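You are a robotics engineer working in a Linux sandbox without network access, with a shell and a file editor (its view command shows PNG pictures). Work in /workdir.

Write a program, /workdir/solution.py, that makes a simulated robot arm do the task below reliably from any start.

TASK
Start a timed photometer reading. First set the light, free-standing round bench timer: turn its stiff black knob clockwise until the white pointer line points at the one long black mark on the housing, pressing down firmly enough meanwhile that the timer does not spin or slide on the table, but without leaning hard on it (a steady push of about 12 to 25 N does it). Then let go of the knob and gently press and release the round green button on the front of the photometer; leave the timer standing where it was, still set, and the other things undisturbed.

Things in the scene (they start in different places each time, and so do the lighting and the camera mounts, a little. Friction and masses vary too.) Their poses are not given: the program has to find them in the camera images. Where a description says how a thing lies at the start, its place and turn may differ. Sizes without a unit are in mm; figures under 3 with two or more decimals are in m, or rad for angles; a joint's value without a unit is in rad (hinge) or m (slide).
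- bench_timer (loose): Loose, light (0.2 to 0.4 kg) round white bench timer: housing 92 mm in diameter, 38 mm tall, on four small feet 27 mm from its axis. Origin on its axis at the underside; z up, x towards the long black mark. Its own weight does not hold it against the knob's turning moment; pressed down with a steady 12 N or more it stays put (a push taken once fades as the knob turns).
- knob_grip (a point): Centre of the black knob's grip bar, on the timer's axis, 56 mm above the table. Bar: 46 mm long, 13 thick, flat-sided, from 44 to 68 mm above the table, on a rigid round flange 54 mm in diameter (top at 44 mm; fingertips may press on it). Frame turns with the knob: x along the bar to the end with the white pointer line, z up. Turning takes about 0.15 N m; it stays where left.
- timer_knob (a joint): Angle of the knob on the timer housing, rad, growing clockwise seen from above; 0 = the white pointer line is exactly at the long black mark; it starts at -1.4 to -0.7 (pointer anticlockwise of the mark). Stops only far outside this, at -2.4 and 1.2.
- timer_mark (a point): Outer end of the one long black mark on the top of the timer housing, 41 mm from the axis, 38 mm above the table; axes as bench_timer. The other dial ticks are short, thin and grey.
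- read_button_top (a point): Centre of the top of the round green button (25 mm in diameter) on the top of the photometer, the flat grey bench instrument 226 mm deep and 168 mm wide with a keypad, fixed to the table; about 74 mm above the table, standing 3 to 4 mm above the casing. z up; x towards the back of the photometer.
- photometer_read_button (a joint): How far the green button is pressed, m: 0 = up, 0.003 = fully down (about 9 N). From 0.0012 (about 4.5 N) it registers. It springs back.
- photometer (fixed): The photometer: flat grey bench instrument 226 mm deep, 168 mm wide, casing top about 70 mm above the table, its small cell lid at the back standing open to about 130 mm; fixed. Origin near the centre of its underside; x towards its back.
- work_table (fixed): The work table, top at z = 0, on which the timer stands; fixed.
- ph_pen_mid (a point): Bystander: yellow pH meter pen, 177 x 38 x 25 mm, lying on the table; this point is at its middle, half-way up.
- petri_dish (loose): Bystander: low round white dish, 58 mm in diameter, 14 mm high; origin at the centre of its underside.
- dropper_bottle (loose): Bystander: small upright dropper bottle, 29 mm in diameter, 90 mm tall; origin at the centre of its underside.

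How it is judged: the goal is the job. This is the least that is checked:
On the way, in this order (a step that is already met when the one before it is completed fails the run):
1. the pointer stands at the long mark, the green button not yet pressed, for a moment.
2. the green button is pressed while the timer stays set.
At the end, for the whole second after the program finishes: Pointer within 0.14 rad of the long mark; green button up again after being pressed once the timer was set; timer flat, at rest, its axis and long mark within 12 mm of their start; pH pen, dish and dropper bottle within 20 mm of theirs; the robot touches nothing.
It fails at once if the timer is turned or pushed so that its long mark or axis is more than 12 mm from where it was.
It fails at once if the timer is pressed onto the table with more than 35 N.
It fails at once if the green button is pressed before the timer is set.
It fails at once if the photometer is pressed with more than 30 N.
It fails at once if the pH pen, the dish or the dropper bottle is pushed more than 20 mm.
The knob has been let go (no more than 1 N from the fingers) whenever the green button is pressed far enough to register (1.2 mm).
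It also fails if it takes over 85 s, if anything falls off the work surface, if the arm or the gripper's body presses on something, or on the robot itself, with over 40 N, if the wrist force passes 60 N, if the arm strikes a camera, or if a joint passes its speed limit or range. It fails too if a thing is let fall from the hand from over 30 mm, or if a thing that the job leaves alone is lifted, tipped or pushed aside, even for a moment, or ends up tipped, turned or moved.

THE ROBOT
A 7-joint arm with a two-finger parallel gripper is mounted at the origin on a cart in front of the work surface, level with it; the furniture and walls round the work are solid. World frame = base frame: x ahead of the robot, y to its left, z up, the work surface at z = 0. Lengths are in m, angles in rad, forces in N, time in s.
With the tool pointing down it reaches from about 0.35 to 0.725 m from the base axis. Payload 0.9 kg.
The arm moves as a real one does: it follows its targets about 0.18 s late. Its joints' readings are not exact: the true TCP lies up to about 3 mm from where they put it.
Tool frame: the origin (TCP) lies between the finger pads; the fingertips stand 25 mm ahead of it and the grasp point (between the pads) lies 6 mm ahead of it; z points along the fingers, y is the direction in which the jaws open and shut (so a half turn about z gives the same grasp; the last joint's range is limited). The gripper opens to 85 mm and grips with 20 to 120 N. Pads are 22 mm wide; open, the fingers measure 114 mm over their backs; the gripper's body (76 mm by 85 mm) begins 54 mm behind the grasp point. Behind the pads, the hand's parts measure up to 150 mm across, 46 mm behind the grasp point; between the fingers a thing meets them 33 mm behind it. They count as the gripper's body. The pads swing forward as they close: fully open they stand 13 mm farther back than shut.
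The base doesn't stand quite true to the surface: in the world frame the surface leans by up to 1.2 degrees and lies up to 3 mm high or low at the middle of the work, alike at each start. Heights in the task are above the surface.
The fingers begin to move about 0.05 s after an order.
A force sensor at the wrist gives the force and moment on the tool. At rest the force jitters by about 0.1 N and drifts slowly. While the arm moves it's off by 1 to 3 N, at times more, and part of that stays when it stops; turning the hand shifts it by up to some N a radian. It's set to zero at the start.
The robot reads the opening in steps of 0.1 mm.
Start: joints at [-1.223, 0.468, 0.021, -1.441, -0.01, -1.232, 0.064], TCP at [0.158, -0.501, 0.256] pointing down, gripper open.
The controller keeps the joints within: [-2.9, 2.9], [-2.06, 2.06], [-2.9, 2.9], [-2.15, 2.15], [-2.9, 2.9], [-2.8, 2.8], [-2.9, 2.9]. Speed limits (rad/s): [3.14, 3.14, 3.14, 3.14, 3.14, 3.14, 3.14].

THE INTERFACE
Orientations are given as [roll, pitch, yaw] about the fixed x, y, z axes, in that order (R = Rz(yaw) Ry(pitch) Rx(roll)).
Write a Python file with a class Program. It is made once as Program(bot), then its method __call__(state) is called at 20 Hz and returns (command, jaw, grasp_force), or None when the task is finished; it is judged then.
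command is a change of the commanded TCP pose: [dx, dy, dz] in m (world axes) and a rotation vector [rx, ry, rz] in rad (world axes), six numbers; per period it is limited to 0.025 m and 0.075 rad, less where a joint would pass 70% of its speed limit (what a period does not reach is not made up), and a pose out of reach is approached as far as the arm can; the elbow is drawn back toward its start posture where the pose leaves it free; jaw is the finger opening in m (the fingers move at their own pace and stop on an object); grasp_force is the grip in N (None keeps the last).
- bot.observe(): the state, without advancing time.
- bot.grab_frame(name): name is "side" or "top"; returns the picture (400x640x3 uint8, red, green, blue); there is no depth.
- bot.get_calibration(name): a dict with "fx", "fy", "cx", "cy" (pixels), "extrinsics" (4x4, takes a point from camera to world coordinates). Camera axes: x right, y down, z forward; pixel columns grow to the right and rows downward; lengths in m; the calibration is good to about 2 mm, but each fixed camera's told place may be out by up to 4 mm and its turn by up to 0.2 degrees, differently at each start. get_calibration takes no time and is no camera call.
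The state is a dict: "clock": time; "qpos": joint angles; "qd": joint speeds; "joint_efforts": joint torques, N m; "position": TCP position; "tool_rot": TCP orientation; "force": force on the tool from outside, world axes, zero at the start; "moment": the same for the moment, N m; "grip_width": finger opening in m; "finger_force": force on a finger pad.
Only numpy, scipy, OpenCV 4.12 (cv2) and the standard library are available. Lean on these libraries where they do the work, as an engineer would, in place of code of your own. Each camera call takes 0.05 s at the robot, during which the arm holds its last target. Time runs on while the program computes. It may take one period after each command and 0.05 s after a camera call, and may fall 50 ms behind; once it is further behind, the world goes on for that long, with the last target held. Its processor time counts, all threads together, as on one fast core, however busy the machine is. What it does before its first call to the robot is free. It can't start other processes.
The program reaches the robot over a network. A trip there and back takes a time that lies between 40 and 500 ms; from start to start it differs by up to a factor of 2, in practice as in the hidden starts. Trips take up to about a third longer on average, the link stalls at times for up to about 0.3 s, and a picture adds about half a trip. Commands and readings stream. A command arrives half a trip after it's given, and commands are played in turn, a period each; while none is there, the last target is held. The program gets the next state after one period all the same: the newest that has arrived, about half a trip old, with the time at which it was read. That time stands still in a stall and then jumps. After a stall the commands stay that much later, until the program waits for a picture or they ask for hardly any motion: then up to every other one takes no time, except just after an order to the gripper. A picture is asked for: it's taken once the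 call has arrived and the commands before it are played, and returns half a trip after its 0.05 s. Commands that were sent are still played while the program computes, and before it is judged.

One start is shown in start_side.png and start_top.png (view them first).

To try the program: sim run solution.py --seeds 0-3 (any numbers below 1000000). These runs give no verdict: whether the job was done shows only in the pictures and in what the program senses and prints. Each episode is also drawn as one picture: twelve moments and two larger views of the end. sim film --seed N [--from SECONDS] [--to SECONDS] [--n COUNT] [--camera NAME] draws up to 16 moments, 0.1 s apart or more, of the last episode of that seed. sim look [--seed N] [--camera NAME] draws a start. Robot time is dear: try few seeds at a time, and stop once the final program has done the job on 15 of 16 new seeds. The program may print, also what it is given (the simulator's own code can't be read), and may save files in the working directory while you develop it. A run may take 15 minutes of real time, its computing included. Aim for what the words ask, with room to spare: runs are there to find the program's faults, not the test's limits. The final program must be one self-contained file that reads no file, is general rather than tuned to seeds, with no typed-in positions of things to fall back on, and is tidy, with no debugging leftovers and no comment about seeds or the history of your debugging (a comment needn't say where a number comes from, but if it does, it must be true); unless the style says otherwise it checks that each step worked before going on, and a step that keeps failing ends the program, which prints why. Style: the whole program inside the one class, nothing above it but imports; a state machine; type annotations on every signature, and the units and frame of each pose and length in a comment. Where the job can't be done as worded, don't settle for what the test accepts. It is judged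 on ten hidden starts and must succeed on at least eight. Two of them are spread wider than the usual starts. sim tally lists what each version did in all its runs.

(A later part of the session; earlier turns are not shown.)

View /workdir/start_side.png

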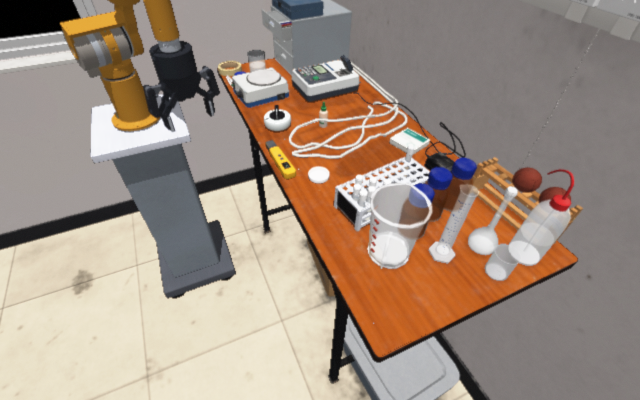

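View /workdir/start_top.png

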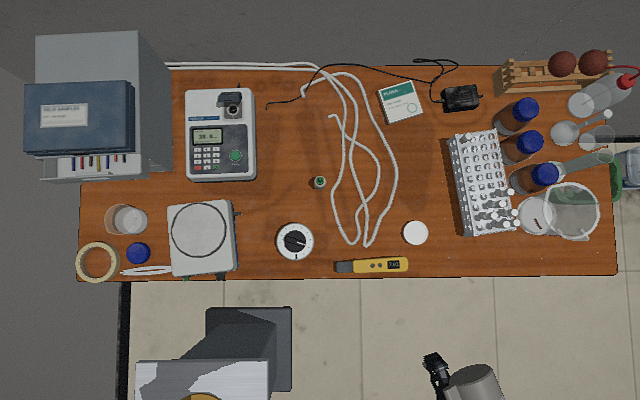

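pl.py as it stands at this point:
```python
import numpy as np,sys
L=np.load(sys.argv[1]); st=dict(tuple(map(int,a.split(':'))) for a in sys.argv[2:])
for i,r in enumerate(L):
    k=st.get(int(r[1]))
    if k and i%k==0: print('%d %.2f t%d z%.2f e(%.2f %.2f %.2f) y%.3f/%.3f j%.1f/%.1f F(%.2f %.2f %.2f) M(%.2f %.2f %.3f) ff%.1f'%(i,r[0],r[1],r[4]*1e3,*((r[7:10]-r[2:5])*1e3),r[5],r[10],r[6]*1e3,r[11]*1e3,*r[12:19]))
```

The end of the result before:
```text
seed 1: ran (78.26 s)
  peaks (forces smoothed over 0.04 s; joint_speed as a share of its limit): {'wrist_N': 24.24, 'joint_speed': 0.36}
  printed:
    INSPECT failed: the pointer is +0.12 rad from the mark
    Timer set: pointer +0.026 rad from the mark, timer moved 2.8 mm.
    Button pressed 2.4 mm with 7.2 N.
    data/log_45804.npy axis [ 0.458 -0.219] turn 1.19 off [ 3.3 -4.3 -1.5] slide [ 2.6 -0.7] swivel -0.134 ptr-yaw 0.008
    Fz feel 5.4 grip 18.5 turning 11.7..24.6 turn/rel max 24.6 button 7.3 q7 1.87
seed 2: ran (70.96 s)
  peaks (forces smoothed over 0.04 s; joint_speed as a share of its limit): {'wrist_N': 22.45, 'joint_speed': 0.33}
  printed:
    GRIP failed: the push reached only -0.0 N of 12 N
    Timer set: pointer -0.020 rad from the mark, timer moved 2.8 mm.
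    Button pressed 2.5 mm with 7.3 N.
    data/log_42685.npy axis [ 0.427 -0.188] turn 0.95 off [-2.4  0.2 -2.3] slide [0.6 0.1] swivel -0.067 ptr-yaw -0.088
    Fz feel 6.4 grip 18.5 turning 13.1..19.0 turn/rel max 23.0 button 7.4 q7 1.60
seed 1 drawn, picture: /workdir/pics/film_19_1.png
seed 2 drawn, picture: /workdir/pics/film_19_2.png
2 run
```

```bash
cd /workdir; python3 pl.py data/log_45804.npy 1:5 2:4 3:3 4:4 | awk '$1>90 && $1<640'; echo; python3 pl.py data/log_42685.npy 1:4 2:4| awk '$1>120 && $1<380'
```

```text
95 5.12 t1 z77.00 e(0.03 -0.23 0.53) y-2.053/-2.054 j63.0/65.1 F(-0.83 -0.17 0.13) M(0.02 -0.00 -0.007) ff0.0
100 5.37 t1 z77.00 e(-0.01 -0.25 0.47) y-2.053/-2.054 j60.5/62.6 F(-0.84 -0.07 0.16) M(0.01 -0.00 0.013) ff0.0
105 5.62 t1 z77.00 e(0.04 -0.30 0.42) y-2.053/-2.054 j58.0/60.0 F(-0.87 -0.10 0.08) M(0.00 0.02 -0.005) ff0.0
110 5.88 t1 z77.00 e(0.01 -0.29 0.38) y-2.053/-2.053 j55.5/57.6 F(-0.95 -0.22 0.09) M(0.00 0.00 0.002) ff0.0
115 6.12 t1 z77.00 e(0.57 -0.60 0.46) y-2.053/-2.053 j55.0/55.1 F(2.00 -1.25 3.23) M(-0.27 -0.63 -0.014) ff1.6
120 6.37 t1 z77.00 e(-2.90 1.25 0.43) y-2.053/-2.053 j72.0/55.0 F(1.49 -1.42 2.56) M(-0.25 -0.53 -0.027) ff1.4
125 6.62 t1 z77.00 e(-4.49 1.90 0.46) y-2.028/-2.054 j72.0/72.0 F(-0.83 0.08 -0.16) M(0.01 0.01 -0.023) ff0.0
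130 6.87 t1 z77.00 e(-0.71 -0.00 0.60) y-1.879/-2.041 j72.0/72.0 F(-0.47 0.18 -0.05) M(-0.00 0.01 -0.016) ff0.0
135 7.12 t1 z77.00 e(1.05 -0.69 -0.55) y-1.622/-1.934 j72.0/72.0 F(-1.26 0.95 0.45) M(-0.01 -0.01 -0.012) ff0.0
140 7.37 t1 z77.00 e(0.34 -0.45 -1.19) y-1.301/-1.715 j72.0/72.0 F(-1.27 -0.48 0.59) M(-0.02 -0.00 -0.007) ff0.0
145 7.62 t1 z77.00 e(0.32 -0.47 -1.19) y-0.975/-1.406 j72.0/72.0 F(-1.17 -0.14 -0.18) M(0.00 0.00 0.016) ff0.0
150 7.87 t1 z77.00 e(0.34 -0.51 -1.15) y-0.701/-1.093 j72.0/72.0 F(-0.59 0.39 -0.21) M(0.00 -0.02 0.004) ff0.0
155 8.12 t1 z77.00 e(0.65 -0.61 -1.10) y-0.528/-0.800 j72.0/72.0 F(0.65 0.89 0.19) M(-0.01 -0.02 -0.004) ff0.0
160 8.38 t1 z77.00 e(0.97 -0.70 -1.05) y-0.483/-0.585 j39.0/72.0 F(0.35 0.61 1.01) M(0.00 -0.00 0.020) ff0.0
165 8.62 t1 z77.00 e(0.71 -0.77 -1.01) y-0.483/-0.494 j39.0/60.3 F(0.71 1.13 -0.12) M(0.00 -0.02 0.025) ff0.0
170 8.87 t1 z77.00 e(-1.75 -0.11 -0.60) y-0.483/-0.484 j39.0/39.0 F(0.21 0.75 0.01) M(-0.01 -0.01 0.028) ff0.0
175 9.12 t1 z77.00 e(-0.20 -0.22 0.93) y-0.483/-0.482 j38.0/39.0 F(0.41 0.76 0.08) M(0.00 0.00 0.014) ff0.0
180 9.37 t1 z77.00 e(0.43 -0.51 2.19) y-0.483/-0.482 j35.5/37.6 F(0.44 0.70 0.09) M(0.00 -0.00 0.015) ff0.0
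185 9.62 t1 z77.00 e(0.20 -0.39 1.23) y-0.483/-0.483 j33.0/35.1 F(0.35 0.90 0.16) M(0.01 -0.00 0.020) ff0.0
190 9.87 t1 z77.00 e(0.08 -0.32 0.72) y-0.483/-0.483 j30.5/32.5 F(0.52 0.80 0.13) M(0.00 -0.02 0.032) ff0.0
195 10.12 t1 z77.00 e(0.08 -0.31 0.63) y-0.483/-0.483 j28.0/30.1 F(0.44 0.91 0.22) M(0.02 -0.02 0.014) ff0.0
200 10.37 t1 z77.00 e(0.13 -0.32 0.61) y-0.483/-0.483 j25.5/27.5 F(0.41 0.82 0.04) M(0.00 -0.01 0.017) ff0.0
205 10.62 t1 z77.00 e(0.20 -0.35 0.61) y-0.483/-0.483 j23.0/25.0 F(0.52 0.82 0.02) M(0.03 -0.01 0.007) ff0.0
210 10.87 t1 z77.00 e(0.27 -0.37 0.61) y-0.483/-0.483 j20.5/22.6 F(0.36 0.86 0.04) M(0.02 -0.02 0.021) ff0.0
215 11.12 t1 z77.00 e(0.36 -0.40 0.61) y-0.483/-0.483 j18.0/20.0 F(0.52 0.81 0.15) M(-0.00 -0.00 0.015) ff0.0
220 11.37 t1 z77.00 e(0.18 -0.50 0.64) y-0.483/-0.483 j16.0/17.6 F(0.36 0.11 0.23) M(-0.14 0.06 0.023) ff0.4
225 11.62 t1 z77.00 e(0.03 -0.68 0.77) y-0.483/-0.483 j39.0/16.0 F(-0.20 -0.72 1.10) M(-0.27 0.12 0.002) ff0.8
230 11.88 t1 z77.00 e(1.24 2.19 0.47) y-0.483/-0.482 j39.0/28.1 F(0.36 0.88 0.32) M(0.01 0.00 0.011) ff0.0
232 11.96 t2 z77.00 e(1.13 1.98 0.40) y-0.483/-0.482 j16.0/38.6 F(0.78 0.65 0.25) M(0.03 -0.01 0.013) ff0.0
236 12.17 t2 z77.00 e(0.24 0.15 0.55) y-0.483/-0.483 j16.0/28.2 F(0.52 0.80 -0.13) M(-0.00 -0.01 0.019) ff0.0
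240 12.37 t2 z76.50 e(0.09 -0.21 1.09) y-0.483/-0.483 j16.0/16.0 F(0.52 0.75 0.05) M(-0.00 -0.01 0.005) ff0.0
244 12.57 t2 z76.00 e(0.02 -0.24 1.41) y-0.483/-0.483 j16.0/16.0 F(0.61 0.76 0.28) M(-0.01 -0.01 0.003) ff0.0
248 12.78 t2 z75.50 e(-0.21 -0.19 1.42) y-0.483/-0.483 j16.0/16.0 F(0.45 0.79 0.38) M(-0.00 0.00 0.010) ff0.0
252 12.97 t2 z75.00 e(-0.43 -0.12 1.45) y-0.483/-0.483 j16.0/16.0 F(0.56 0.90 0.34) M(-0.00 -0.00 0.014) ff0.0
256 13.18 t2 z74.50 e(-0.17 -0.22 1.44) y-0.483/-0.483 j16.0/16.0 F(0.51 0.97 0.30) M(0.02 -0.01 0.016) ff0.0
260 13.38 t2 z74.00 e(-0.04 -0.27 1.44) y-0.483/-0.483 j16.0/16.0 F(0.53 1.01 0.27) M(0.00 -0.00 0.018) ff0.0
264 13.57 t2 z73.50 e(0.02 -0.29 1.44) y-0.483/-0.483 j16.0/16.0 F(0.48 0.82 0.32) M(0.01 -0.01 0.023) ff0.0
268 13.78 t2 z73.00 e(0.04 -0.30 1.44) y-0.483/-0.483 j16.0/16.0 F(0.60 0.86 0.17) M(0.00 0.00 0.026) ff0.0
272 13.97 t2 z72.50 e(0.05 -0.30 1.46) y-0.483/-0.483 j16.0/16.0 F(0.43 0.91 0.09) M(0.01 0.00 0.021) ff0.0
276 14.18 t2 z72.00 e(0.06 -0.30 1.44) y-0.483/-0.483 j16.0/16.0 F(0.64 0.93 0.40) M(0.01 -0.01 0.019) ff0.0
280 14.38 t2 z71.50 e(0.06 -0.31 1.44) y-0.483/-0.483 j16.0/16.0 F(0.41 0.91 0.30) M(0.01 0.01 0.025) ff0.0
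284 14.57 t2 z71.00 e(0.06 -0.31 1.46) y-0.483/-0.483 j16.0/16.0 F(0.29 0.92 0.11) M(0.01 0.01 0.011) ff0.0
288 14.77 t2 z70.50 e(0.06 -0.31 1.46) y-0.483/-0.483 j16.0/16.0 F(0.62 0.96 0.10) M(0.03 0.00 0.026) ff0.0
292 14.97 t2 z70.00 e(0.06 -0.31 1.46) y-0.483/-0.483 j16.0/16.0 F(0.43 0.87 0.17) M(-0.01 -0.01 0.007) ff0.0
296 15.18 t2 z69.50 e(0.06 -0.31 1.44) y-0.483/-0.483 j16.0/16.0 F(0.44 0.80 0.13) M(0.01 -0.01 0.025) ff0.0
300 15.37 t2 z69.00 e(0.06 -0.31 1.46) y-0.483/-0.483 j16.0/16.0 F(0.57 0.63 0.16) M(0.00 -0.01 0.018) ff0.0
304 15.53 t2 z68.50 e(0.06 -0.31 1.54) y-0.483/-0.483 j16.0/16.0 F(0.46 0.87 0.08) M(0.01 -0.02 0.031) ff0.0
308 15.77 t2 z68.00 e(0.05 -0.31 1.48) y-0.483/-0.483 j16.0/16.0 F(0.53 0.94 -0.05) M(-0.00 -0.00 0.022) ff0.0
312 15.97 t2 z67.50 e(0.06 -0.31 1.50) y-0.483/-0.483 j16.0/16.0 F(0.45 0.74 0.15) M(-0.00 0.00 0.015) ff0.0
316 16.17 t2 z67.00 e(0.05 -0.31 1.52) y-0.483/-0.483 j16.0/16.0 F(0.37 0.92 0.21) M(0.01 -0.01 -0.004) ff0.0
320 16.37 t2 z66.50 e(0.06 -0.31 1.52) y-0.483/-0.483 j16.0/16.0 F(0.32 0.75 0.15) M(0.01 0.00 0.025) ff0.0
324 16.57 t2 z66.00 e(0.07 -0.32 1.52) y-0.483/-0.483 j16.0/16.0 F(0.36 0.89 0.87) M(-0.00 0.00 0.026) ff0.4
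328 16.77 t2 z66.00 e(0.10 -0.39 1.37) y-0.483/-0.483 j16.0/16.0 F(-0.66 1.57 4.89) M(0.10 0.21 -0.015) ff2.4
332 16.98 t2 z66.00 e(0.11 -0.43 1.31) y-0.483/-0.483 j16.0/16.0 F(-1.25 2.05 7.14) M(0.18 0.33 -0.015) ff3.5
336 17.17 t2 z65.94 e(0.11 -0.44 1.37) y-0.483/-0.483 j16.0/16.0 F(-1.44 2.02 7.43) M(0.18 0.34 0.000) ff3.7
340 17.37 t2 z65.81 e(0.12 -0.44 1.49) y-0.483/-0.483 j16.0/16.0 F(-1.39 2.12 7.57) M(0.21 0.37 -0.025) ff3.7
344 17.57 t2 z65.70 e(0.12 -0.45 1.59) y-0.483/-0.483 j16.0/16.0 F(-1.64 2.34 8.42) M(0.21 0.40 -0.022) ff4.1
348 17.77 t2 z65.60 e(0.13 -0.46 1.67) y-0.483/-0.483 j16.0/16.0 F(-1.91 2.46 9.16) M(0.24 0.45 -0.008) ff4.5
352 17.97 t2 z65.51 e(0.13 -0.48 1.73) y-0.483/-0.483 j16.0/16.0 F(-1.92 2.74 9.94) M(0.24 0.47 -0.026) ff4.9
356 18.17 t2 z65.45 e(0.13 -0.49 1.79) y-0.483/-0.483 j16.0/16.0 F(-2.16 2.80 10.59) M(0.29 0.51 -0.003) ff5.2
360 18.38 t2 z65.39 e(0.14 -0.50 1.83) y-0.483/-0.483 j16.0/16.0 F(-2.26 2.87 11.19) M(0.29 0.56 -0.034) ff5.5
364 18.57 t2 z65.34 e(0.14 -0.51 1.87) y-0.483/-0.483 j16.0/16.0 F(-2.38 3.08 11.53) M(0.31 0.56 -0.018) ff5.7
368 18.77 t2 z65.30 e(0.14 -0.51 1.90) y-0.483/-0.483 j16.0/16.0 F(-2.54 3.05 11.95) M(0.33 0.61 -0.023) ff5.9
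372 18.96 t2 z65.30 e(0.14 -0.52 1.90) y-0.483/-0.483 j12.0/16.0 F(-2.50 3.11 12.25) M(0.34 0.61 -0.030) ff6.0
376 19.17 t2 z65.30 e(0.19 -0.69 2.03) y-0.483/-0.484 j8.0/12.9 F(-3.03 3.73 13.68) M(0.42 0.67 -0.149) ff18.6
380 19.37 t2 z65.30 e(0.23 -0.63 2.03) y-0.483/-0.484 j6.0/12.5 F(-3.12 3.04 14.48) M(0.25 0.73 -0.143) ff31.6
384 19.57 t2 z65.30 e(0.22 -0.65 2.07) y-0.483/-0.484 j6.0/12.5 F(-2.81 3.32 12.89) M(0.29 0.68 -0.118) ff31.3
388 19.77 t2 z65.30 e(0.20 -0.65 2.07) y-0.483/-0.484 j6.0/12.5 F(-2.39 2.97 12.71) M(0.28 0.59 -0.121) ff31.2
390 19.87 t3 z65.25 e(0.23 -0.66 2.10) y-0.485/-0.484 j6.0/12.5 F(-3.06 3.53 13.91) M(0.34 0.73 -0.142) ff31.4
393 20.02 t3 z65.18 e(0.23 -0.65 2.17) y-0.492/-0.484 j6.0/12.5 F(-3.10 3.48 13.85) M(0.33 0.70 -0.129) ff31.4
396 20.17 t3 z65.12 e(0.24 -0.66 2.23) y-0.505/-0.484 j6.0/12.5 F(-3.23 3.61 14.17) M(0.34 0.74 -0.117) ff31.3
399 20.32 t3 z65.06 e(0.27 -0.66 2.28) y-0.524/-0.488 j6.0/12.5 F(-3.39 3.65 14.56) M(0.37 0.78 -0.036) ff30.7
402 20.47 t3 z65.00 e(0.39 -0.69 2.35) y-0.548/-0.498 j6.0/12.5 F(-2.71 3.28 13.91) M(0.29 0.68 0.110) ff31.2
405 20.62 t3 z64.93 e(0.77 -0.82 2.43) y-0.578/-0.514 j6.0/12.5 F(-2.06 2.49 13.15) M(0.19 0.48 0.115) ff31.2
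408 20.76 t3 z64.84 e(1.15 -0.93 2.53) y-0.614/-0.534 j6.0/12.5 F(-0.96 2.17 12.45) M(0.10 0.30 0.130) ff31.2
411 20.93 t3 z64.74 e(1.62 -1.09 2.64) y-0.651/-0.564 j6.0/12.5 F(-0.07 1.56 11.82) M(0.03 0.14 0.151) ff31.2
414 21.07 t3 z64.65 e(1.93 -1.24 2.73) y-0.689/-0.596 j6.0/12.5 F(-0.01 1.60 12.31) M(0.01 0.11 0.158) ff31.2
417 21.21 t3 z64.57 e(1.97 -1.27 2.80) y-0.726/-0.630 j6.0/12.5 F(-1.22 2.64 13.89) M(0.15 0.36 0.169) ff31.4
420 21.37 t3 z64.51 e(2.02 -1.34 2.83) y-0.764/-0.669 j6.0/12.5 F(-1.88 2.83 15.95) M(0.28 0.56 0.166) ff32.0
423 21.52 t3 z64.48 e(2.02 -1.34 2.87) y-0.801/-0.707 j6.0/12.5 F(-2.39 3.36 16.23) M(0.33 0.60 0.172) ff32.1
426 21.68 t3 z64.46 e(2.02 -1.35 2.89) y-0.839/-0.746 j6.0/12.5 F(-2.13 3.39 17.08) M(0.34 0.59 0.166) ff32.3
429 21.82 t3 z64.44 e(2.03 -1.35 2.90) y-0.876/-0.781 j6.0/12.5 F(-2.17 3.40 17.62) M(0.37 0.61 0.150) ff32.3
432 21.98 t3 z64.43 e(2.04 -1.35 2.92) y-0.914/-0.821 j6.0/12.5 F(-2.66 2.97 17.31) M(0.40 0.61 0.175) ff32.4
435 22.12 t3 z64.41 e(2.04 -1.35 2.94) y-0.951/-0.856 j6.0/12.5 F(-2.13 3.65 17.32) M(0.41 0.62 0.149) ff32.5
438 22.27 t3 z64.40 e(2.05 -1.35 2.96) y-0.989/-0.896 j6.0/12.5 F(-1.96 3.20 17.89) M(0.39 0.61 0.162) ff32.6
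441 22.41 t3 z64.39 e(2.05 -1.35 2.97) y-1.026/-0.929 j6.0/12.5 F(-2.51 3.21 17.72) M(0.39 0.61 0.173) ff32.6
444 22.57 t3 z64.38 e(2.06 -1.36 2.98) y-1.064/-0.971 j6.0/12.5 F(-2.20 3.74 18.23) M(0.42 0.60 0.155) ff32.7
447 22.72 t3 z64.38 e(2.06 -1.36 2.98) y-1.101/-1.006 j6.0/12.5 F(-2.63 2.85 18.16) M(0.44 0.61 0.141) ff32.7
450 22.88 t3 z64.38 e(2.07 -1.36 2.99) y-1.139/-1.046 j6.0/12.5 F(-2.49 3.41 18.29) M(0.43 0.60 0.165) ff32.8
453 23.02 t3 z64.38 e(2.08 -1.36 2.99) y-1.176/-1.084 j6.0/12.5 F(-2.61 3.33 18.06) M(0.44 0.62 0.150) ff32.8
456 23.18 t3 z64.37 e(2.08 -1.36 3.00) y-1.214/-1.121 j6.0/12.5 F(-2.27 3.22 18.14) M(0.44 0.59 0.175) ff32.9
459 23.32 t3 z64.36 e(2.09 -1.37 3.01) y-1.251/-1.159 j6.0/12.5 F(-3.15 3.35 18.39) M(0.45 0.58 0.144) ff32.9
462 23.48 t3 z64.36 e(2.09 -1.37 3.02) y-1.289/-1.196 j6.0/12.5 F(-2.51 3.01 18.08) M(0.47 0.56 0.145) ff33.0
465 23.62 t3 z64.35 e(2.10 -1.37 3.03) y-1.326/-1.231 j6.0/12.5 F(-2.74 3.07 18.43) M(0.47 0.56 0.160) ff33.0
468 23.76 t3 z64.35 e(2.10 -1.37 3.03) y-1.364/-1.267 j6.0/12.5 F(-2.81 3.21 18.43) M(0.48 0.58 0.157) ff33.0
471 23.93 t3 z64.35 e(2.11 -1.37 3.04) y-1.401/-1.309 j6.0/12.5 F(-2.80 2.99 18.32) M(0.48 0.56 0.163) ff33.1
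474 24.07 t3 z64.34 e(2.12 -1.38 3.04) y-1.439/-1.344 j6.0/12.5 F(-3.09 3.42 18.11) M(0.48 0.55 0.158) ff33.1
477 24.23 t3 z64.34 e(2.13 -1.38 3.04) y-1.476/-1.384 j6.0/12.5 F(-3.24 3.36 18.55) M(0.47 0.55 0.156) ff33.1
480 24.38 t3 z64.34 e(2.13 -1.38 3.05) y-1.514/-1.421 j6.0/12.5 F(-2.96 3.03 18.36) M(0.48 0.54 0.155) ff33.1
483 24.52 t3 z64.34 e(2.14 -1.38 3.05) y-1.551/-1.456 j6.0/12.5 F(-2.56 3.28 17.92) M(0.49 0.53 0.149) ff33.2
486 24.68 t3 z64.33 e(2.15 -1.39 3.06) y-1.589/-1.496 j6.0/12.5 F(-3.00 3.37 17.98) M(0.47 0.52 0.168) ff33.2
489 24.82 t3 z64.33 e(2.16 -1.39 3.07) y-1.626/-1.534 j6.0/12.5 F(-3.21 3.31 18.26) M(0.47 0.52 0.161) ff33.2
492 24.97 t3 z64.32 e(2.16 -1.40 3.08) y-1.664/-1.569 j6.0/12.5 F(-2.86 2.84 17.92) M(0.49 0.51 0.160) ff33.2
495 25.12 t3 z65.42 e(2.17 -1.40 1.98) y-1.674/-1.609 j6.0/12.5 F(-2.78 3.14 18.56) M(0.49 0.51 0.144) ff33.3
498 25.25 t3 z65.42 e(2.17 -1.41 1.98) y-1.674/-1.639 j6.0/12.5 F(-3.25 3.11 18.62) M(0.50 0.50 0.134) ff33.3
501 25.42 t3 z65.42 e(2.16 -1.39 2.00) y-1.674/-1.666 j6.0/12.5 F(-2.54 2.70 16.64) M(0.38 0.30 0.148) ff33.0
504 25.56 t3 z65.42 e(2.23 -1.35 1.93) y-1.674/-1.671 j6.0/12.5 F(-3.73 2.82 21.96) M(0.45 0.55 0.144) ff34.0
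508 25.77 t4 z65.76 e(2.40 -1.42 1.60) y-1.674/-1.673 j6.0/12.5 F(-6.62 3.88 22.50) M(0.63 1.12 0.138) ff34.0
512 25.97 t4 z66.18 e(2.38 -1.39 1.20) y-1.674/-1.673 j6.0/12.5 F(-4.96 2.69 19.86) M(0.40 0.77 0.135) ff33.6
516 26.15 t4 z66.53 e(2.37 -1.36 0.88) y-1.674/-1.673 j6.0/12.5 F(-3.81 1.72 16.59) M(0.22 0.52 0.146) ff33.2
520 26.37 t4 z66.83 e(2.37 -1.33 0.62) y-1.674/-1.673 j6.0/12.5 F(-3.10 1.14 13.69) M(0.10 0.38 0.132) ff32.7
524 26.57 t4 z67.07 e(2.36 -1.31 0.40) y-1.674/-1.673 j6.0/12.5 F(-2.46 0.68 11.40) M(0.02 0.27 0.126) ff32.0
528 26.76 t4 z67.28 e(2.38 -1.29 0.23) y-1.674/-1.673 j6.0/12.4 F(-1.97 0.29 9.67) M(-0.06 0.17 0.098) ff32.1
532 26.98 t4 z67.36 e(2.38 -1.27 0.16) y-1.674/-1.674 j6.0/12.4 F(-1.56 -0.15 7.99) M(-0.13 0.11 0.109) ff32.0
536 27.17 t4 z67.51 e(2.38 -1.26 0.02) y-1.674/-1.674 j6.0/12.4 F(-1.26 -0.27 7.21) M(-0.16 0.05 0.074) ff32.0
540 27.37 t4 z67.65 e(2.39 -1.25 -0.10) y-1.674/-1.674 j6.0/12.4 F(-1.14 -0.46 6.51) M(-0.20 0.05 0.066) ff31.9
544 27.57 t4 z67.71 e(2.39 -1.24 -0.15) y-1.674/-1.674 j25.0/12.4 F(-0.95 -0.66 5.47) M(-0.23 -0.00 0.053) ff31.9
548 27.77 t4 z67.71 e(2.33 -1.16 -0.13) y-1.674/-1.674 j25.0/12.4 F(0.42 -1.69 2.73) M(-0.43 -0.29 0.005) ff31.6

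124 6.62 t1 z77.00 e(0.06 -0.31 0.62) y-0.371/-0.371 j48.0/49.8 F(0.10 0.24 0.13) M(-0.00 0.00 -0.000) ff0.0
128 6.83 t1 z77.00 e(0.05 -0.31 0.61) y-0.371/-0.371 j46.5/47.6 F(0.07 0.20 0.42) M(-0.03 0.03 -0.008) ff0.1
132 7.02 t1 z77.00 e(-0.08 -0.75 0.76) y-0.371/-0.371 j46.5/46.6 F(-0.56 -0.81 1.64) M(-0.24 0.17 -0.007) ff0.7
136 7.22 t1 z77.00 e(0.17 -0.10 0.74) y-0.371/-0.371 j72.0/47.0 F(0.04 -0.15 0.39) M(-0.06 0.02 -0.010) ff0.0
140 7.42 t1 z77.00 e(0.40 0.60 0.47) y-0.360/-0.370 j72.0/72.0 F(-0.10 0.09 0.07) M(0.02 0.01 0.004) ff0.0
144 7.62 t1 z77.00 e(0.11 -0.08 0.56) y-0.271/-0.367 j72.0/72.0 F(0.05 0.07 0.29) M(-0.02 0.01 -0.004) ff0.0
148 7.83 t1 z77.00 e(0.65 -0.29 0.39) y-0.104/-0.317 j72.0/72.0 F(-0.72 -0.29 0.40) M(0.01 0.00 -0.009) ff0.0
152 8.02 t1 z77.00 e(0.78 -0.01 -0.80) y0.122/-0.198 j72.0/72.0 F(-0.05 0.35 0.58) M(-0.00 0.01 -0.010) ff0.0
156 8.22 t1 z77.00 e(0.48 0.06 -0.89) y0.381/-0.006 j72.0/72.0 F(-0.47 0.05 0.01) M(-0.00 0.00 0.022) ff0.0
160 8.43 t1 z77.00 e(0.42 0.06 -0.93) y0.644/0.243 j72.0/72.0 F(0.56 -0.36 -0.05) M(-0.01 -0.00 -0.007) ff0.0
164 8.62 t1 z77.00 e(0.38 0.05 -0.96) y0.881/0.503 j72.0/72.0 F(-0.05 0.25 -0.85) M(0.01 -0.00 0.000) ff0.0
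168 8.82 t1 z77.00 e(0.46 0.02 -0.95) y1.065/0.753 j72.0/72.0 F(-0.77 -0.13 -0.05) M(-0.01 -0.02 0.001) ff0.0
172 9.03 t1 z77.00 e(0.69 -0.03 -0.94) y1.175/0.963 j72.0/72.0 F(-0.99 -0.05 -0.09) M(0.00 -0.00 -0.004) ff0.0
176 9.22 t1 z77.00 e(0.84 -0.06 -0.92) y1.200/1.111 j39.0/72.0 F(0.07 0.44 -1.05) M(-0.01 -0.02 -0.003) ff0.0
180 9.43 t1 z77.00 e(0.73 -0.11 -0.92) y1.200/1.184 j39.0/63.9 F(-0.20 0.68 0.33) M(-0.01 -0.02 0.002) ff0.0
184 9.62 t1 z77.00 e(-1.53 -0.09 -0.71) y1.200/1.197 j39.0/39.1 F(-0.77 0.32 -0.21) M(-0.01 0.01 0.010) ff0.0
188 9.82 t1 z77.00 e(-0.65 -0.17 0.34) y1.200/1.200 j39.0/39.0 F(-0.41 0.24 -0.10) M(-0.00 -0.02 0.008) ff0.0
192 10.01 t1 z77.00 e(0.02 -0.28 1.13) y1.200/1.200 j37.5/39.0 F(-0.74 0.60 0.17) M(-0.01 -0.01 0.005) ff0.0
196 10.22 t1 z77.00 e(0.48 -0.57 2.13) y1.200/1.200 j35.5/38.0 F(-0.53 0.40 -0.06) M(0.00 0.00 0.003) ff0.0
200 10.43 t1 z77.00 e(0.24 -0.40 1.29) y1.200/1.200 j33.5/36.0 F(-0.65 0.42 -0.06) M(-0.01 -0.02 0.008) ff0.0
204 10.62 t1 z77.00 e(0.10 -0.33 0.79) y1.200/1.200 j31.5/34.0 F(-0.51 0.42 -0.11) M(0.02 -0.01 -0.004) ff0.0
208 10.82 t1 z77.00 e(0.11 -0.31 0.65) y1.200/1.200 j29.5/32.1 F(-0.48 0.45 -0.03) M(-0.01 -0.02 0.006) ff0.0
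212 11.03 t1 z77.00 e(0.15 -0.33 0.62) y1.200/1.200 j27.5/30.1 F(-0.49 0.46 0.07) M(-0.01 -0.02 0.006) ff0.0
216 11.22 t1 z77.00 e(0.22 -0.35 0.61) y1.200/1.200 j25.5/28.0 F(-0.40 0.37 -0.02) M(0.00 -0.00 0.005) ff0.0
220 11.42 t1 z77.00 e(0.30 -0.37 0.61) y1.200/1.200 j23.5/26.0 F(-0.38 0.47 -0.05) M(0.00 0.00 0.005) ff0.0
224 11.62 t1 z77.00 e(0.39 -0.40 0.61) y1.200/1.200 j21.5/24.0 F(-0.45 0.47 -0.10) M(0.01 0.00 -0.005) ff0.0
228 11.82 t1 z77.00 e(0.24 -0.36 0.61) y1.200/1.200 j19.5/22.0 F(-0.50 0.31 0.06) M(-0.01 -0.02 0.012) ff0.0
232 12.03 t1 z77.00 e(0.13 -0.33 0.61) y1.200/1.200 j17.5/20.0 F(-0.45 0.42 0.02) M(-0.01 0.01 -0.005) ff0.0
236 12.22 t1 z77.00 e(0.09 -0.32 0.61) y1.200/1.200 j15.5/18.0 F(-0.36 0.39 0.10) M(0.01 -0.00 -0.016) ff0.0
240 12.42 t1 z77.00 e(-0.49 -0.10 0.56) y1.200/1.200 j15.5/16.0 F(-2.07 1.42 2.17) M(0.19 0.27 0.033) ff0.9
244 12.62 t1 z77.00 e(0.59 -0.47 0.59) y1.200/1.200 j39.0/15.6 F(-2.94 1.81 3.43) M(0.34 0.47 0.023) ff1.4
248 12.82 t2 z77.00 e(2.26 -1.22 0.69) y1.200/1.200 j16.0/28.8 F(-0.40 0.42 0.27) M(-0.00 -0.01 0.001) ff0.0
252 13.02 t2 z77.00 e(2.01 -1.10 0.83) y1.200/1.200 j16.0/39.0 F(-0.49 0.36 0.03) M(-0.01 0.01 0.004) ff0.0
256 13.22 t2 z76.62 e(1.30 -0.78 1.22) y1.200/1.200 j16.0/16.0 F(-0.51 0.40 -0.07) M(0.00 -0.00 -0.000) ff0.0
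260 13.43 t2 z76.12 e(0.50 -0.47 1.76) y1.200/1.200 j16.0/16.0 F(-0.52 0.35 0.09) M(-0.00 -0.00 0.007) ff0.0
264 13.62 t2 z75.62 e(-0.06 -0.26 1.80) y1.200/1.200 j16.0/16.0 F(-0.53 0.14 0.27) M(-0.01 -0.02 -0.012) ff0.0
268 13.82 t2 z75.12 e(-0.65 -0.05 1.31) y1.200/1.200 j16.0/16.0 F(0.04 0.05 0.42) M(-0.03 -0.10 0.021) ff0.2
272 14.03 t2 z75.00 e(-0.67 -0.02 0.92) y1.200/1.200 j16.0/16.0 F(0.30 0.19 0.81) M(-0.05 -0.14 0.012) ff0.4
276 14.22 t2 z75.00 e(-0.60 -0.05 0.47) y1.200/1.200 j16.0/16.0 F(-0.13 0.34 0.30) M(0.00 -0.06 0.004) ff0.1
280 14.43 t2 z74.93 e(-0.43 -0.14 0.48) y1.200/1.200 j16.0/16.0 F(-0.29 0.41 0.04) M(-0.01 -0.01 0.006) ff0.0
284 14.62 t2 z74.66 e(-0.09 -0.26 0.89) y1.200/1.200 j16.0/16.0 F(-0.47 0.56 0.09) M(0.00 -0.00 0.019) ff0.0
288 14.82 t2 z74.38 e(-0.00 -0.29 1.08) y1.200/1.200 j16.0/16.0 F(-0.47 0.51 -0.05) M(-0.00 -0.01 0.008) ff0.0
292 15.02 t2 z74.10 e(0.05 -0.31 1.12) y1.200/1.200 j16.0/16.0 F(-0.52 0.51 -0.03) M(0.01 -0.02 0.004) ff0.0
296 15.22 t2 z73.83 e(0.06 -0.30 1.12) y1.200/1.200 j16.0/16.0 F(-0.40 0.59 -0.01) M(-0.01 -0.01 0.002) ff0.0
300 15.43 t2 z73.55 e(0.06 -0.31 1.12) y1.200/1.200 j16.0/16.0 F(-0.41 0.63 0.06) M(-0.01 -0.00 0.001) ff0.0
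304 15.62 t2 z73.28 e(0.06 -0.31 1.13) y1.200/1.200 j16.0/16.0 F(-0.49 0.58 0.15) M(0.00 -0.01 0.004) ff0.0
308 15.82 t2 z73.01 e(0.06 -0.31 1.12) y1.200/1.200 j16.0/16.0 F(-0.47 0.67 0.23) M(-0.00 -0.01 0.013) ff0.0
312 16.02 t2 z72.74 e(0.06 -0.31 1.12) y1.200/1.200 j16.0/16.0 F(-0.51 0.55 0.22) M(-0.01 -0.01 0.011) ff0.0
316 16.22 t2 z72.46 e(0.06 -0.31 1.13) y1.200/1.200 j16.0/16.0 F(-0.54 0.60 0.25) M(-0.01 -0.01 -0.007) ff0.0
320 16.43 t2 z72.19 e(0.05 -0.31 1.12) y1.200/1.200 j16.0/16.0 F(-0.40 0.63 0.18) M(-0.02 -0.01 -0.009) ff0.0
324 16.62 t2 z71.92 e(0.05 -0.31 1.12) y1.200/1.200 j16.0/16.0 F(-0.54 0.72 0.08) M(-0.00 -0.01 -0.003) ff0.0
328 16.79 t2 z71.64 e(0.06 -0.31 1.17) y1.200/1.200 j16.0/16.0 F(-0.48 0.50 0.08) M(0.00 -0.03 0.006) ff0.0
332 17.02 t2 z71.50 e(0.05 -0.31 0.99) y1.200/1.200 j16.0/16.0 F(-0.43 0.53 0.06) M(-0.00 -0.02 -0.001) ff0.0
336 17.22 t2 z71.23 e(0.05 -0.30 1.09) y1.200/1.200 j16.0/16.0 F(-0.54 0.59 0.08) M(-0.02 0.00 0.002) ff0.0
340 17.42 t2 z70.96 e(0.06 -0.31 1.20) y1.200/1.200 j16.0/16.0 F(-0.51 0.63 0.09) M(0.01 -0.00 -0.003) ff0.0
344 17.62 t2 z70.68 e(0.06 -0.31 1.20) y1.200/1.200 j16.0/16.0 F(-0.50 0.45 0.17) M(0.01 -0.01 0.011) ff0.0
348 17.82 t2 z70.40 e(0.06 -0.31 1.21) y1.200/1.200 j16.0/16.0 F(-0.45 0.65 -0.00) M(-0.01 -0.02 -0.000) ff0.0
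352 18.02 t2 z70.13 e(0.05 -0.31 1.20) y1.200/1.200 j16.0/16.0 F(-0.57 0.44 0.13) M(-0.00 -0.00 0.007) ff0.0
356 18.23 t2 z69.85 e(0.05 -0.31 1.10) y1.200/1.200 j16.0/16.0 F(-0.39 0.47 0.11) M(-0.01 0.01 0.006) ff0.0
360 18.43 t2 z69.58 e(0.06 -0.30 1.07) y1.200/1.200 j16.0/16.0 F(-0.59 0.60 0.22) M(-0.00 -0.01 0.025) ff0.0
364 18.62 t2 z69.31 e(0.06 -0.31 1.07) y1.200/1.200 j16.0/16.0 F(-0.44 0.52 0.16) M(-0.01 -0.02 -0.002) ff0.0
368 18.82 t2 z69.03 e(0.06 -0.31 1.07) y1.200/1.200 j16.0/16.0 F(-0.42 0.68 0.09) M(0.00 -0.01 0.017) ff0.0
372 18.97 t2 z68.83 e(0.06 -0.31 1.08) y1.200/1.200 j16.0/16.0 F(-0.46 0.76 0.09) M(0.01 -0.01 -0.000) ff0.0
376 19.23 t2 z68.69 e(0.05 -0.31 0.89) y1.200/1.200 j16.0/16.0 F(-0.56 0.62 0.17) M(0.00 -0.01 0.023) ff0.0
```

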